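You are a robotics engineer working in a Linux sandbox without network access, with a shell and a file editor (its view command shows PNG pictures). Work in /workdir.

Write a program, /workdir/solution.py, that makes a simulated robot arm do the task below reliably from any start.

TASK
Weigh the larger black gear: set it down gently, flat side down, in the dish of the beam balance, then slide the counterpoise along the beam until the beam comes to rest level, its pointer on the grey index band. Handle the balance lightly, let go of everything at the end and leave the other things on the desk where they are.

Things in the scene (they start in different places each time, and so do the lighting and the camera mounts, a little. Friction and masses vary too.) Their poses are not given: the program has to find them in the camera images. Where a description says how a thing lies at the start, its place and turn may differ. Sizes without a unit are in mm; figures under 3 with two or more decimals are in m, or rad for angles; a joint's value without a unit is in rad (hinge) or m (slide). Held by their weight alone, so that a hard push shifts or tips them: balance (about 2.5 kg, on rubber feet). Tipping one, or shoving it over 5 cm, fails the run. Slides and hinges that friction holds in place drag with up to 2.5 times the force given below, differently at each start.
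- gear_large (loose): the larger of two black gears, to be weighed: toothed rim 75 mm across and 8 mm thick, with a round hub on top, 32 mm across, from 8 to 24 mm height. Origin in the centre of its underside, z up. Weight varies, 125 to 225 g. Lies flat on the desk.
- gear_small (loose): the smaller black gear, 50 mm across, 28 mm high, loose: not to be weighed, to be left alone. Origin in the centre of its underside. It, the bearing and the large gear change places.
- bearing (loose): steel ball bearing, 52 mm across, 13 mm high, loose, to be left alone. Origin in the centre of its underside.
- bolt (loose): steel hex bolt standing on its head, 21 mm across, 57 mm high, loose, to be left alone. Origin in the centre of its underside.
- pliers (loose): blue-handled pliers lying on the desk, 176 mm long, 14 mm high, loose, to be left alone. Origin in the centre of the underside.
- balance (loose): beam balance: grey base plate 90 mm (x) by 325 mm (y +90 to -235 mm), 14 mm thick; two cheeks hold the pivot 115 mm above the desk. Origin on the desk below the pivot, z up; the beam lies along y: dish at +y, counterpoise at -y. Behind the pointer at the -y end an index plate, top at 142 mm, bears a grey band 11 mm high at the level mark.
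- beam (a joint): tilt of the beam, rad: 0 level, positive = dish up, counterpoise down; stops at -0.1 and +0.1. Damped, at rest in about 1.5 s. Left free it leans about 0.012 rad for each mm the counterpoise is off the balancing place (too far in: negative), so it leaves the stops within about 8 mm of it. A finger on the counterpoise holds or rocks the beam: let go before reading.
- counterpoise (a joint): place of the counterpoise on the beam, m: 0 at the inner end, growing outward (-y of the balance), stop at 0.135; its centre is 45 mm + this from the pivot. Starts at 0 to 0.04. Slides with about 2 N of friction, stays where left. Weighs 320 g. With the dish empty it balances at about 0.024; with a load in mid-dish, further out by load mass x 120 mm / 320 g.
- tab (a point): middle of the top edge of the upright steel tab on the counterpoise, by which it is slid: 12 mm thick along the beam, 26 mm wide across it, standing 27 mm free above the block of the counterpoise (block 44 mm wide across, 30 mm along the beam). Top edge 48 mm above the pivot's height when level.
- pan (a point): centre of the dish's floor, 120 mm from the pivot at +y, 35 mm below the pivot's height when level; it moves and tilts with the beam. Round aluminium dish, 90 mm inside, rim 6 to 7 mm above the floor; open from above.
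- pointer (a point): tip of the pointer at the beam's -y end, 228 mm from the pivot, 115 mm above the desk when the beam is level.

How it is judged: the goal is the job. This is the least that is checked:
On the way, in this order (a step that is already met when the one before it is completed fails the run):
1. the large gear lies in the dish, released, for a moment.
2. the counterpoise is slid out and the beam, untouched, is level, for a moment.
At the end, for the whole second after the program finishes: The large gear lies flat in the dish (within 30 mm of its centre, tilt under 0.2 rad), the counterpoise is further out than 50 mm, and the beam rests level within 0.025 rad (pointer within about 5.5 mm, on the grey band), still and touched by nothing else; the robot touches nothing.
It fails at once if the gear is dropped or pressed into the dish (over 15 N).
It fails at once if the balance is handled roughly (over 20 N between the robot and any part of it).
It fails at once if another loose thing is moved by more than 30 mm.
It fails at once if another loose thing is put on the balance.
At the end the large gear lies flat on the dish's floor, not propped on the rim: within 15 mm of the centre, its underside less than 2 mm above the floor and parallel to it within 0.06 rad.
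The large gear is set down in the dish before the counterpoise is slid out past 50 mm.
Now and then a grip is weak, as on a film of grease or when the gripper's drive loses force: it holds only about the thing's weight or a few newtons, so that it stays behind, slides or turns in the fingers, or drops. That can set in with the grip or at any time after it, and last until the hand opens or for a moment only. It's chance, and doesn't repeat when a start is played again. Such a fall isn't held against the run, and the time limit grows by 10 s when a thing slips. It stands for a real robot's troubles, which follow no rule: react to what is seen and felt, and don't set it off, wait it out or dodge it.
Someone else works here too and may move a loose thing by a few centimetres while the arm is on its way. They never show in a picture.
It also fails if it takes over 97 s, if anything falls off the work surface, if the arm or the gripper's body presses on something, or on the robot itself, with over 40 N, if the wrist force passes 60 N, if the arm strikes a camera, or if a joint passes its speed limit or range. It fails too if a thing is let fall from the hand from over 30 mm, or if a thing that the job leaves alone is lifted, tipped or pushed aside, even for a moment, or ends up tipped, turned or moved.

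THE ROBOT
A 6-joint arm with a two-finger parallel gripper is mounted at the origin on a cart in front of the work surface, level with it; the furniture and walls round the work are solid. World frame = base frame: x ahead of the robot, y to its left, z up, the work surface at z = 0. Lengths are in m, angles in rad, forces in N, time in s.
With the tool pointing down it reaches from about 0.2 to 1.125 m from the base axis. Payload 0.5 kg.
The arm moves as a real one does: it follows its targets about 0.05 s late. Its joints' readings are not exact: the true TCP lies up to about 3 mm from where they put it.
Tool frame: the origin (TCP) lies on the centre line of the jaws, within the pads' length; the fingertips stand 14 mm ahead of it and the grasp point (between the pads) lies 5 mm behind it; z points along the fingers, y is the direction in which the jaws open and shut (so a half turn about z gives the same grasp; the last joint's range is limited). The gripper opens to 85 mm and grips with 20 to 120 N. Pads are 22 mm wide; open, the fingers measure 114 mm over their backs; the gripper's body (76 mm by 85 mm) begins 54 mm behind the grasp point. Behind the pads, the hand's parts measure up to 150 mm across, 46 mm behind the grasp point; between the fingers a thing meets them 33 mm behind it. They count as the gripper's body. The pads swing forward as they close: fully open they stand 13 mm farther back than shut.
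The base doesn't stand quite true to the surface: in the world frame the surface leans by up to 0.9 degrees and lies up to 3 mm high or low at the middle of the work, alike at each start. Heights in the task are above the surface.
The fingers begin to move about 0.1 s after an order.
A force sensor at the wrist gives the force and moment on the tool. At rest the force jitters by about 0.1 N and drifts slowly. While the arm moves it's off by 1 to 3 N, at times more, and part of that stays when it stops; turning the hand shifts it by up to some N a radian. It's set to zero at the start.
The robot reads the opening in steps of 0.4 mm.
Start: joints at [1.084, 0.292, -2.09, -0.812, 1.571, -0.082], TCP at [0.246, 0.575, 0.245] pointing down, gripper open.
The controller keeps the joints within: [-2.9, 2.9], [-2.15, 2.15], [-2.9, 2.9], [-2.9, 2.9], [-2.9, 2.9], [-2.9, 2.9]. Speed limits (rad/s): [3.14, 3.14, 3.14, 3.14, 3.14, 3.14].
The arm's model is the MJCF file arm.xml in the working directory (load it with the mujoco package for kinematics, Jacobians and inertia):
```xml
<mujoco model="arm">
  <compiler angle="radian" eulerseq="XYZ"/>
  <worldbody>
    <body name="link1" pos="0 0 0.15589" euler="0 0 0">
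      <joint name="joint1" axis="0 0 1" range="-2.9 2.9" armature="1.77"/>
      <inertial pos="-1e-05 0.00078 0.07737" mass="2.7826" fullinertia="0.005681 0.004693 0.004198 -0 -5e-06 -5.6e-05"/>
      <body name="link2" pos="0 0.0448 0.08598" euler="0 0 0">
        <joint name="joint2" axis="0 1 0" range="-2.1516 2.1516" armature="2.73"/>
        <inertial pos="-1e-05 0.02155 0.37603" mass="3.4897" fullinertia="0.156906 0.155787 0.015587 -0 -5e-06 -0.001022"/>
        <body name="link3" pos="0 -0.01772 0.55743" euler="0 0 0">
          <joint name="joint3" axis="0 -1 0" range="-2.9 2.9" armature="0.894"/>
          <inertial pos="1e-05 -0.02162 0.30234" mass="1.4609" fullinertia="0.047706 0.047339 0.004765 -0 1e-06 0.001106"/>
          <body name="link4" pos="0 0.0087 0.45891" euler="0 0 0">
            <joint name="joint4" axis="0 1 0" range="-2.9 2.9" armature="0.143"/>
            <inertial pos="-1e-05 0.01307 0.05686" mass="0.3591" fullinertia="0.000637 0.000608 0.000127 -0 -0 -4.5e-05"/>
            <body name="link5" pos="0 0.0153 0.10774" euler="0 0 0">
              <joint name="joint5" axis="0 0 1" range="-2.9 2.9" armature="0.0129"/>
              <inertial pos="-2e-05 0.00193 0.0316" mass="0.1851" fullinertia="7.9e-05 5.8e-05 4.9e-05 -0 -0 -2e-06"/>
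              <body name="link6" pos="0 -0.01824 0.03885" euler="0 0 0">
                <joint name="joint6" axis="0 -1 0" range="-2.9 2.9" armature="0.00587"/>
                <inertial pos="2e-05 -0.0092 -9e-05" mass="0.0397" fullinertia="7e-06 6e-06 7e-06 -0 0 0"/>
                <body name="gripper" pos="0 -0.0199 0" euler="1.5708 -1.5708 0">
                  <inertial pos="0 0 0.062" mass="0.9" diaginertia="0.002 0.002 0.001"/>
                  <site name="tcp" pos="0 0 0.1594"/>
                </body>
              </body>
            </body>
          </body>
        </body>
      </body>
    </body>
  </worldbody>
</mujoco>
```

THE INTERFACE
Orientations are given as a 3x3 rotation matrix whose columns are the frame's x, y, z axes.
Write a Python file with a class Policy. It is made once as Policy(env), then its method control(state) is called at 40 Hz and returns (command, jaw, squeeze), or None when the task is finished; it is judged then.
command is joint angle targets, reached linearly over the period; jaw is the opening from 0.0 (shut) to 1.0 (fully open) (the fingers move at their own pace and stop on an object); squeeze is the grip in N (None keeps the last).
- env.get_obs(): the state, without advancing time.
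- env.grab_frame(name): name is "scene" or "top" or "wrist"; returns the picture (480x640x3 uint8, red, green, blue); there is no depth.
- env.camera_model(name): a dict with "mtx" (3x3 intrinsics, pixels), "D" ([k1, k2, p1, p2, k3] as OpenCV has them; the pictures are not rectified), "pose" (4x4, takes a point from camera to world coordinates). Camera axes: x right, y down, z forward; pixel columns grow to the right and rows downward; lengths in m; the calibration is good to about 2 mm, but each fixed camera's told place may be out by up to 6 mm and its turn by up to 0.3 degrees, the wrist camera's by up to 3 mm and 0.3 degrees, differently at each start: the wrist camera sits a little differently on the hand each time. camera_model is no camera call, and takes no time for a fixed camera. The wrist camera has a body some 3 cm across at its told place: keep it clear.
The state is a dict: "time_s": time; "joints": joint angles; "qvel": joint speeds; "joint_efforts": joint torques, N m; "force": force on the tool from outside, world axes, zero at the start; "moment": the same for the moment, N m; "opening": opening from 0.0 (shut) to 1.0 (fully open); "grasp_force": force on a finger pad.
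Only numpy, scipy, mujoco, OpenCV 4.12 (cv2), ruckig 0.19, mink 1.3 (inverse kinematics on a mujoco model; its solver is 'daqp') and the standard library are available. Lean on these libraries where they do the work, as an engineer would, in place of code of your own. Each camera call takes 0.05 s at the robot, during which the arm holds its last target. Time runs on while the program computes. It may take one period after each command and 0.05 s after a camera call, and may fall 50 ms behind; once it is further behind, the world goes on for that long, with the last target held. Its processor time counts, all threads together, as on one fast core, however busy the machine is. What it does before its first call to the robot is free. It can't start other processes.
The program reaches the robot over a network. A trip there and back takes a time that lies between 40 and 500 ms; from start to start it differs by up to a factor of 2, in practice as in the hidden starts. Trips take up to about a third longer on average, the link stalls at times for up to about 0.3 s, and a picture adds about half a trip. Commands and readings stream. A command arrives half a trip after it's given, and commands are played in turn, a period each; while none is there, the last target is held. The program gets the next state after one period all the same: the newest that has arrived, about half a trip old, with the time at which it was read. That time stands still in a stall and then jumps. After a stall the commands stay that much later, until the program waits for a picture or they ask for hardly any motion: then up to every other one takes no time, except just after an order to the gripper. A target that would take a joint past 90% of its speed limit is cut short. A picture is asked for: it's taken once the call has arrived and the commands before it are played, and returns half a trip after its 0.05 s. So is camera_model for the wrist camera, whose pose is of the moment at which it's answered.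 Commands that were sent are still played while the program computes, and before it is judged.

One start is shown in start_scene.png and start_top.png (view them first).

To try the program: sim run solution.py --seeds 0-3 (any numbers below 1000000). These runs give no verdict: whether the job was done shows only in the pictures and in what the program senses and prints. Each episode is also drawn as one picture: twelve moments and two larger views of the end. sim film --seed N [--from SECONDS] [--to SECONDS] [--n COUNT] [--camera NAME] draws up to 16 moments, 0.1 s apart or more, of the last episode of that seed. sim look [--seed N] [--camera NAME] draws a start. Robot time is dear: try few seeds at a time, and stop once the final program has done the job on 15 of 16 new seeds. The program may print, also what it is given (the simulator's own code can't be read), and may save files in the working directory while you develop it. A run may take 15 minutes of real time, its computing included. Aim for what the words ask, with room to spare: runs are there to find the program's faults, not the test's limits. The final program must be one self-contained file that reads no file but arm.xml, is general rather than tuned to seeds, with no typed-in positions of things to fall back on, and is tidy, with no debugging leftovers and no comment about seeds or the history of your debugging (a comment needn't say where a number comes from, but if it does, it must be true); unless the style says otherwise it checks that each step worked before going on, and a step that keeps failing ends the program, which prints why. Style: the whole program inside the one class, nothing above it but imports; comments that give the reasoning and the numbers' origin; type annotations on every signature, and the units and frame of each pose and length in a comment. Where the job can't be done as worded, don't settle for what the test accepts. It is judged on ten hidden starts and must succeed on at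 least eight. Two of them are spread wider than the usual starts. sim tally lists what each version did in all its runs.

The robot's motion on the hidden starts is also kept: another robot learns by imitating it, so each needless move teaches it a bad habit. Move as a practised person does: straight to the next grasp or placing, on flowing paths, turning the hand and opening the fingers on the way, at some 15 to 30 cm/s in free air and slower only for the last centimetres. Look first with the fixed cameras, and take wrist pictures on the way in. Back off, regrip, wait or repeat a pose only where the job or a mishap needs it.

View /workdir/start_scene.png

View /workdir/start_top.png

```bash
cd /workdir; ls -la; cat arm.xml | head -5; sim --help; sim run --help; sim look --help; sim film --help; nproc; python3 -V
```

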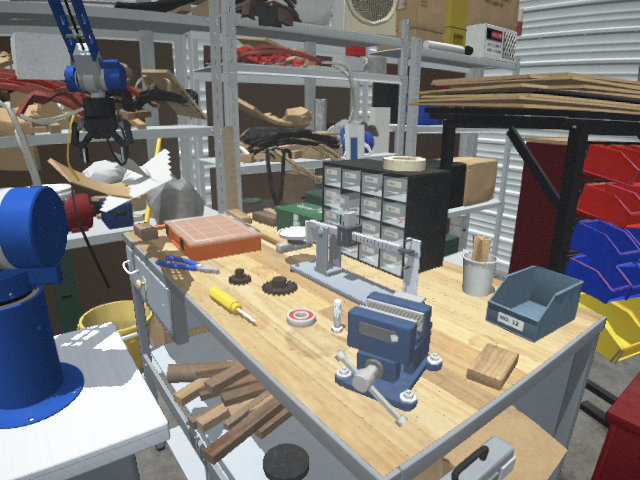

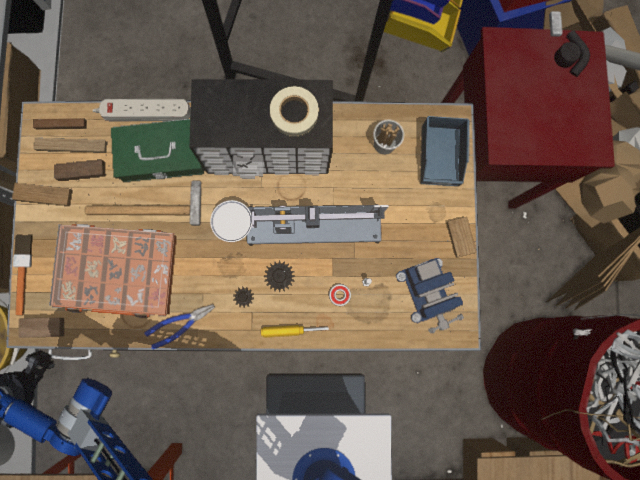

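```text
total 1064
drwxr-xr-x  3 agent agent   4096 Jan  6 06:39 .
drwxr-xr-x 23 root  root    4096 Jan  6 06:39 ..
-rw-r--r--  1 agent agent   2062 Jan  1  1970 arm.xml
drwxr-xr-x  2 agent agent   4096 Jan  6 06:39 pics
-rw-r--r--  1 agent agent 539479 Jan  1  1970 start_scene.png
-rw-r--r--  1 agent agent 528959 Jan  1  1970 start_top.png
<mujoco model="arm">
  <compiler angle="radian" eulerseq="XYZ"/>
  <worldbody>
    <body name="link1" pos="0 0 0.15589" euler="0 0 0">
      <joint name="joint1" axis="0 0 1" range="-2.9 2.9" armature="1.77"/>
usage: sim [-h] {run,look,film,tally} ...

positional arguments:
  {run,look,film,tally}

options:
  -h, --help            show this help message and exit
usage: sim run [-h] [--seeds SEEDS] [--film] program

positional arguments:
  program

options:
  -h, --help     show this help message and exit
  --seeds SEEDS
  --film
usage: sim look [-h] [--seed SEED] [--camera CAMERA]

options:
  -h, --help       show this help message and exit
  --seed SEED
  --camera CAMERA
usage: sim film [-h] [--seed SEED] [--from START] [--to STOP] [--n N]
                [--camera CAMERA]

options:
  -h, --help       show this help message and exit
  --seed SEED
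  --from START
  --to STOP
  --n N
  --camera CAMERA
4
Python 3.13.15
```

```bash
cd /workdir; ls pics; for s in 1 2 3; do sim look --seed $s --camera top; done; sim look --seed 1 --camera wrist; sim look --seed 1; sim tally; ls pics; python3 -c "import matplotlib; print(matplotlib.__version__)"; pip list 2>/dev/null
```

```text
picture: /workdir/pics/look_1.png
picture: /workdir/pics/look_2.png
picture: /workdir/pics/look_3.png
picture: /workdir/pics/look_4.png
picture: /workdir/pics/look_5.png
no runs yet
look_1.png
look_2.png
look_3.png
look_4.png
look_5.png
Traceback (most recent call last):
  File "<string>", line 1, in <module>
    import matplotlib; print(matplotlib.__version__)
    ^^^^^^^^^^^^^^^^^
ModuleNotFoundError: No module named 'matplotlib'
```

```bash
cd /workdir; mkdir -p d; cat > probe.py <<'E'
import numpy as np, cv2, pickle, time, os
class Policy:
    def __init__(s, env):
        s.env=env; o=env.get_obs(); s.q=np.array(o['joints']); print(o)
        d={}
        for n in ['top','scene','wrist']:
            d[n]=(env.grab_frame(n), env.camera_model(n)); print(n,d[n][1], env.get_obs()['time_s'])
        d['obs']=o
        k=len([f for f in os.listdir('d') if f.startswith('s')])
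        pickle.dump(d,open(f'd/s{k}.pkl','wb'))
        s.n=0
    def control(s,st):
        s.n+=1
        print(round(st['time_s'],3),end=' ')
        if s.n>10: return None
        return s.q,1.0,None
E
sim run probe.py --seeds 0-1; ls d; python3 -c "
import cv2,numpy as np
im=[cv2.imread(f'pics/look_{i}.png') for i in range(1,5)]
print([i.shape for i in im])
cv2.imwrite('m.png',np.vstack([np.hstack(im[:2]),np.hstack(im[2:])]))"
```

View /workdir/m.png

```text
seed 0: ran (2.05 s)
  peaks (forces smoothed over 0.04 s; joint_speed as a share of its limit): {'wrist_N': 0.15, 'joint_speed': 0.0}
  printed:
    {'time_s': 0.0, 'joints': array([ 1.08417975,  0.29267186, -2.09163398, -0.81105636,  1.57079285,
           -0.08183781]), 'qvel': array([ 0.00103332, -0.00029871, -0.00320859, -0.00099494, -0.00159661,
           -0.00011431]), 'joint_efforts': array([ 1.08636682e-01, -2.24784540e+01,  1.34242514e+01, -1.80599823e+00,
            3.63033299e-03,  1.53249850e-02]), 'force': array([0., 0., 0.]), 'moment': array([-3.86736481e-05, -5.44150584e-04,  3.29162347e-04]), 'grasp_force': 0.0, 'opening': 0.9976580796252926}
    top {'mtx': array([[601.39565733,   0.        , 312.44275099],
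           [  0.        , 601.39565733, 242.46580437],
           [  0.        ,   0.        ,   1.        ]]), 'D': array([-0.09058958,  0.        ,  0.        ,  0.        ,  0.        ]), 'pose': array([[ 0.00265855, -0.99460428,  0.10370759,  0.39829848],
           [-0.99990756, -0.00402685, -0.01298671,  0.08127213],
           [ 0.01333425, -0.10366348, -0.99452304,  1.42501994],
           [ 0.        ,  0.        ,  0.        ,  1.        ]])} 0.1083
    scene {'mtx': array([[421.40860577,   0.        , 311.58301976],
           [  0.        , 421.40860577, 236.20960814],
           [  0.        ,   0.        ,   1.        ]]), 'D': array([-0.09726761,  0.        ,  0.        ,  0.        ,  0.        ]), 'pose': array([[ 0.81226855, -0.17220322,  0.55728435,  0.04355203],
           [-0.58279642, -0.20056339,  0.78747867, -0.62602788],
           [-0.02383553, -0.96442749, -0.26327076,  0.33892731],
           [ 0.        ,  0.        ,  0.        ,  1.        ]])} 0.2417
    wrist {'mtx': array([[525.3309327 ,   0.        , 309.9096864 ],
           [  0.        , 525.3309327 , 242.47512082],
           [  0.        ,   0.        ,   1.        ]]), 'D': array([-0.15513776,  0.        ,  0.        ,  0.        ,  0.        ]), 'pose': array([[ 9.18910891e-01, -3.75979151e-01, -1.19341744e-01,
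             2.86586863e-01],
           [-3.94463922e-01, -8.76607036e-01, -2.75605368e-01,
             6.41530374e-01],
           [-9.93940249e-04,  3.00332786e-01, -9.53833963e-01,
             3.73861890e-01],
           [ 0.00000000e+00,  0.00000000e+00,  0.00000000e+00,
             1.00000000e+00]])} 0.4417
    0.442 0.467 0.492 0.517 0.542 0.567 0.592 0.617 0.633 0.667 0.692 
seed 1: ran (2.02 s)
  peaks (forces smoothed over 0.04 s; joint_speed as a share of its limit): {'wrist_N': 0.15, 'joint_speed': 0.0}
  printed:
    {'time_s': 0.0, 'joints': array([ 1.08419745,  0.29268808, -2.09165867, -0.81107398,  1.57079785,
           -0.08179099]), 'qvel': array([-0.00049308,  0.0007773 , -0.00288304, -0.00016815,  0.00265089,
            0.00181166]), 'joint_efforts': array([  0.11694625, -22.52870196,  13.44321674,  -1.8003076 ,
             0.04597405,   0.03568116]), 'force': array([0., 0., 0.]), 'moment': array([0.00630701, 0.00420443, 0.00237655]), 'grasp_force': 0.0, 'opening': 0.9976580796252926}
    top {'mtx': array([[601.39565733,   0.        , 312.44275099],
           [  0.        , 601.39565733, 242.46580437],
           [  0.        ,   0.        ,   1.        ]]), 'D': array([-0.09058958,  0.        ,  0.        ,  0.        ,  0.        ]), 'pose': array([[-0.01927156, -0.99667339,  0.07918818,  0.39807817],
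           [-0.99967666,  0.01789426, -0.01806584,  0.07053049],
           [ 0.01658873, -0.07951073, -0.99669597,  1.4206597 ],
           [ 0.        ,  0.        ,  0.        ,  1.        ]])} 0.1083
    scene {'mtx': array([[421.40860577,   0.        , 311.58301976],
           [  0.        , 421.40860577, 236.20960814],
           [  0.        ,   0.        ,   1.        ]]), 'D': array([-0.09726761,  0.        ,  0.        ,  0.        ,  0.        ]), 'pose': array([[ 0.80895409, -0.15487569,  0.56710387,  0.05972112],
           [-0.58785474, -0.22046632,  0.7783453 , -0.60761338],
           [ 0.00448054, -0.96302031, -0.26939154,  0.34139673],
           [ 0.        ,  0.        ,  0.        ,  1.        ]])} 0.2333
    wrist {'mtx': array([[525.3309327 ,   0.        , 309.9096864 ],
           [  0.        , 525.3309327 , 242.47512082],
           [  0.        ,   0.        ,   1.        ]]), 'D': array([-0.15513776,  0.        ,  0.        ,  0.        ,  0.        ]), 'pose': array([[ 9.18911013e-01, -3.75978521e-01, -1.19342790e-01,
             2.86587975e-01],
           [-3.94463638e-01, -8.76606525e-01, -2.75607398e-01,
             6.41528991e-01],
           [-9.94206640e-04,  3.00335065e-01, -9.53833246e-01,
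             3.73859707e-01],
           [ 0.00000000e+00,  0.00000000e+00,  0.00000000e+00,
             1.00000000e+00]])} 0.4167
    0.417 0.442 0.467 0.492 0.517 0.542 0.567 0.592 0.617 0.642 0.667 
seed 0 drawn, picture: /workdir/pics/film_2_0.png
seed 1 drawn, picture: /workdir/pics/film_2_1.png
2 run
s0.pkl
s1.pkl
[(480, 640, 3), (480, 640, 3), (480, 640, 3), (480, 640, 3)]
```

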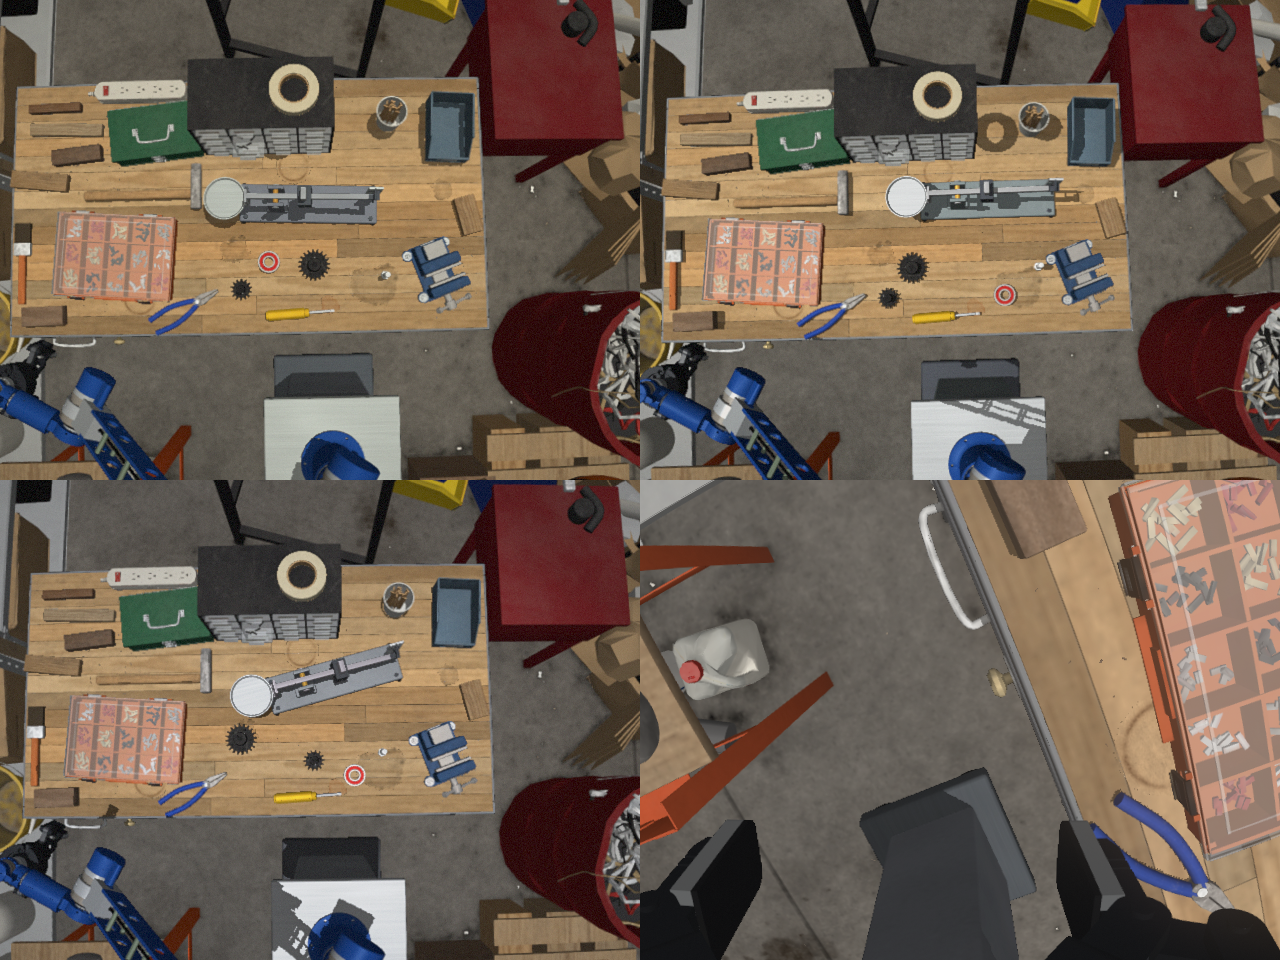

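```bash
cd /workdir; python3 -c "
import cv2,numpy as np,pickle
o=[]
for k in (0,1):
    d=pickle.load(open(f'd/s{k}.pkl','rb'))
    a=d['scene'][0][180:340,250:450,::-1]; b=d['top'][0][160:320,195:395,::-1]
    o.append(np.hstack([cv2.resize(x,None,fx=4,fy=4,interpolation=cv2.INTER_CUBIC) for x in (a,b)]))
cv2.imwrite('m.png',np.vstack(o))"
```

View /workdir/m.png

View /workdir/pics/film_2_0.png

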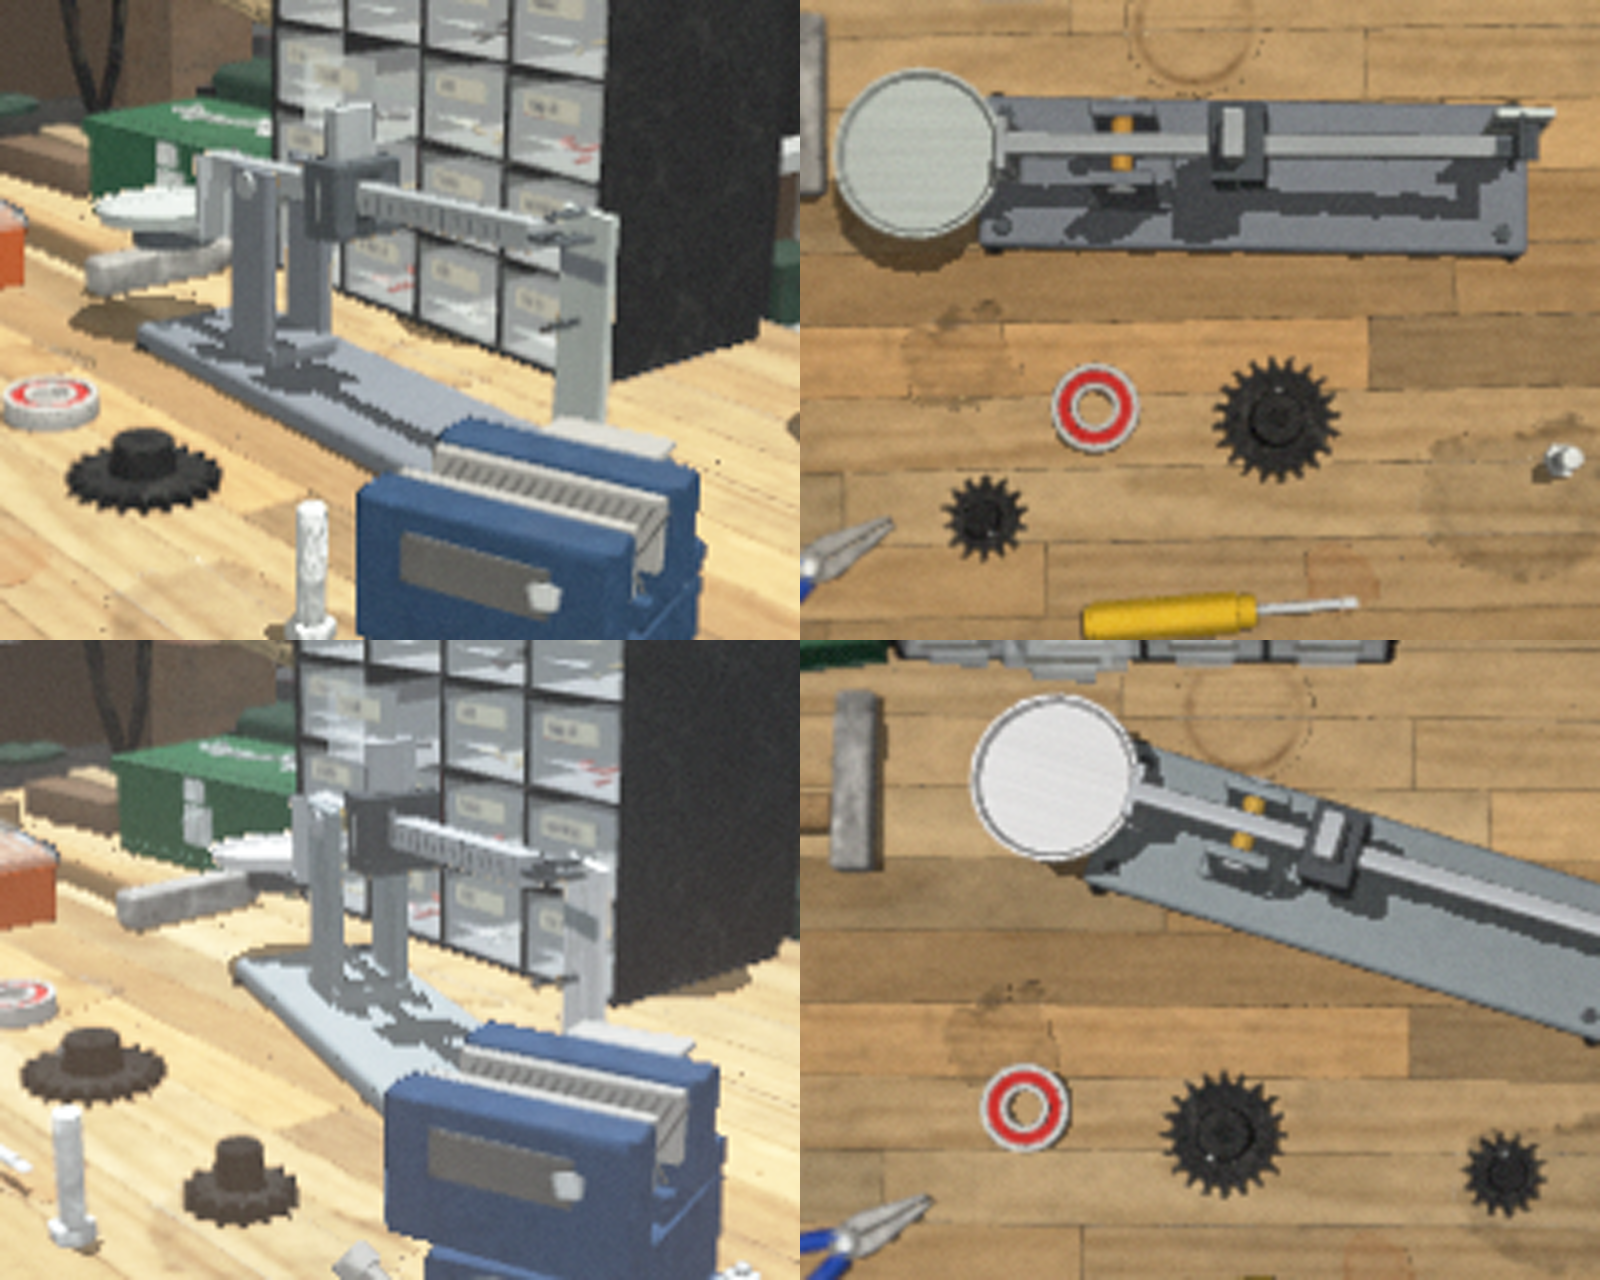

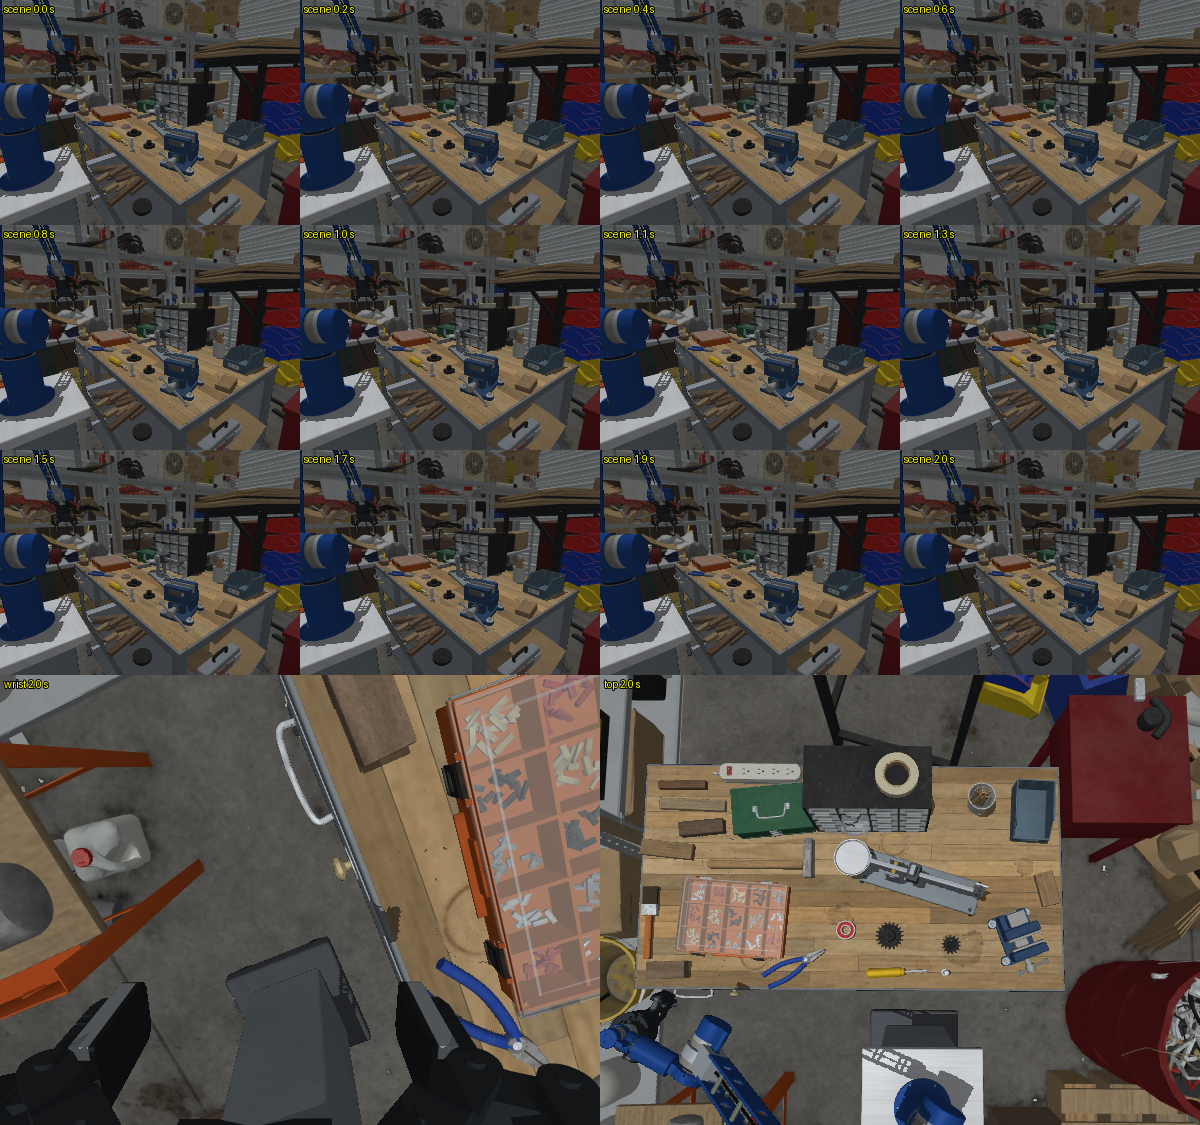

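```bash
cd /workdir; cat > u.py <<'E'
import cv2,numpy as np,pickle,mujoco
np.set_printoptions(precision=4,suppress=True,linewidth=160)
def ray(cam,uv):
    n=cv2.undistortPoints(np.array(uv,float).reshape(-1,1,2),cam['mtx'],cam['D']).reshape(-1,2)
    d=np.c_[n,np.ones(len(n))]@cam['pose'][:3,:3].T
    return cam['pose'][:3,3],d
def onz(cam,uv,z):
    o,d=ray(cam,uv); return o+d*((z-o[2])/d[:,2])[:,None]
def tri(obs):
    A=np.zeros((3,3));b=np.zeros(3)
    for cam,uv in obs:
        o,d=ray(cam,uv);d=d[0]/np.linalg.norm(d);P=np.eye(3)-np.outer(d,d);A+=P;b+=P@o
    return np.linalg.solve(A,b)
def proj(cam,P):
    T=np.linalg.inv(cam['pose']);p=np.atleast_2d(P)@T[:3,:3].T+T[:3,3]
    n=p[:,:2]/p[:,2:];r=(n**2).sum(1,keepdims=True)
    return n*(1+cam['D'][0]*r)*cam['mtx'][0,0]+cam['mtx'][:2,2]
m=mujoco.MjModel.from_xml_path('arm.xml');dd=mujoco.MjData(m)
def fk(q):
    dd.qpos[:]=q;mujoco.mj_kinematics(m,dd);T=np.eye(4);T[:3,:3]=dd.site_xmat[0].reshape(3,3);T[:3,3]=dd.site_xpos[0];return T
E
python3 -c "
from u import *
for k in (0,1):
    d=pickle.load(open(f'd/s{k}.pkl','rb'))
    T=fk(d['obs']['joints']);print(T);print(np.linalg.inv(T)@d['wrist'][1]['pose'])
    cv2.imwrite(f'a{k}.png',np.hstack([cv2.resize(d['top'][0][40:280,170:410,::-1],None,fx=3,fy=3),cv2.resize(d['scene'][0][110:350,270:510,::-1],None,fx=3,fy=3)]))
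cv2.imwrite('m.png',np.vstack([cv2.imread('a0.png'),cv2.imread('a1.png')]))
"
```

View /workdir/m.png

```text
[[ 0.3938  0.9192 -0.0012  0.2458]
 [ 0.9192 -0.3938 -0.0022  0.5738]
 [-0.0025 -0.0002 -1.      0.2442]
 [ 0.      0.      0.      1.    ]]
[[-0.0007 -0.9546 -0.298   0.078 ]
 [ 1.     -0.0004 -0.001   0.0108]
 [ 0.0008 -0.298   0.9546 -0.1299]
 [ 0.      0.      0.      1.    ]]
[[ 0.3938  0.9192 -0.0011  0.2458]
 [ 0.9192 -0.3938 -0.0022  0.5738]
 [-0.0024 -0.0002 -1.      0.2442]
 [ 0.      0.      0.      1.    ]]
[[-0.0007 -0.9546 -0.298   0.078 ]
 [ 1.     -0.0004 -0.001   0.0108]
 [ 0.0008 -0.298   0.9546 -0.1298]
 [ 0.      0.      0.      1.    ]]
```

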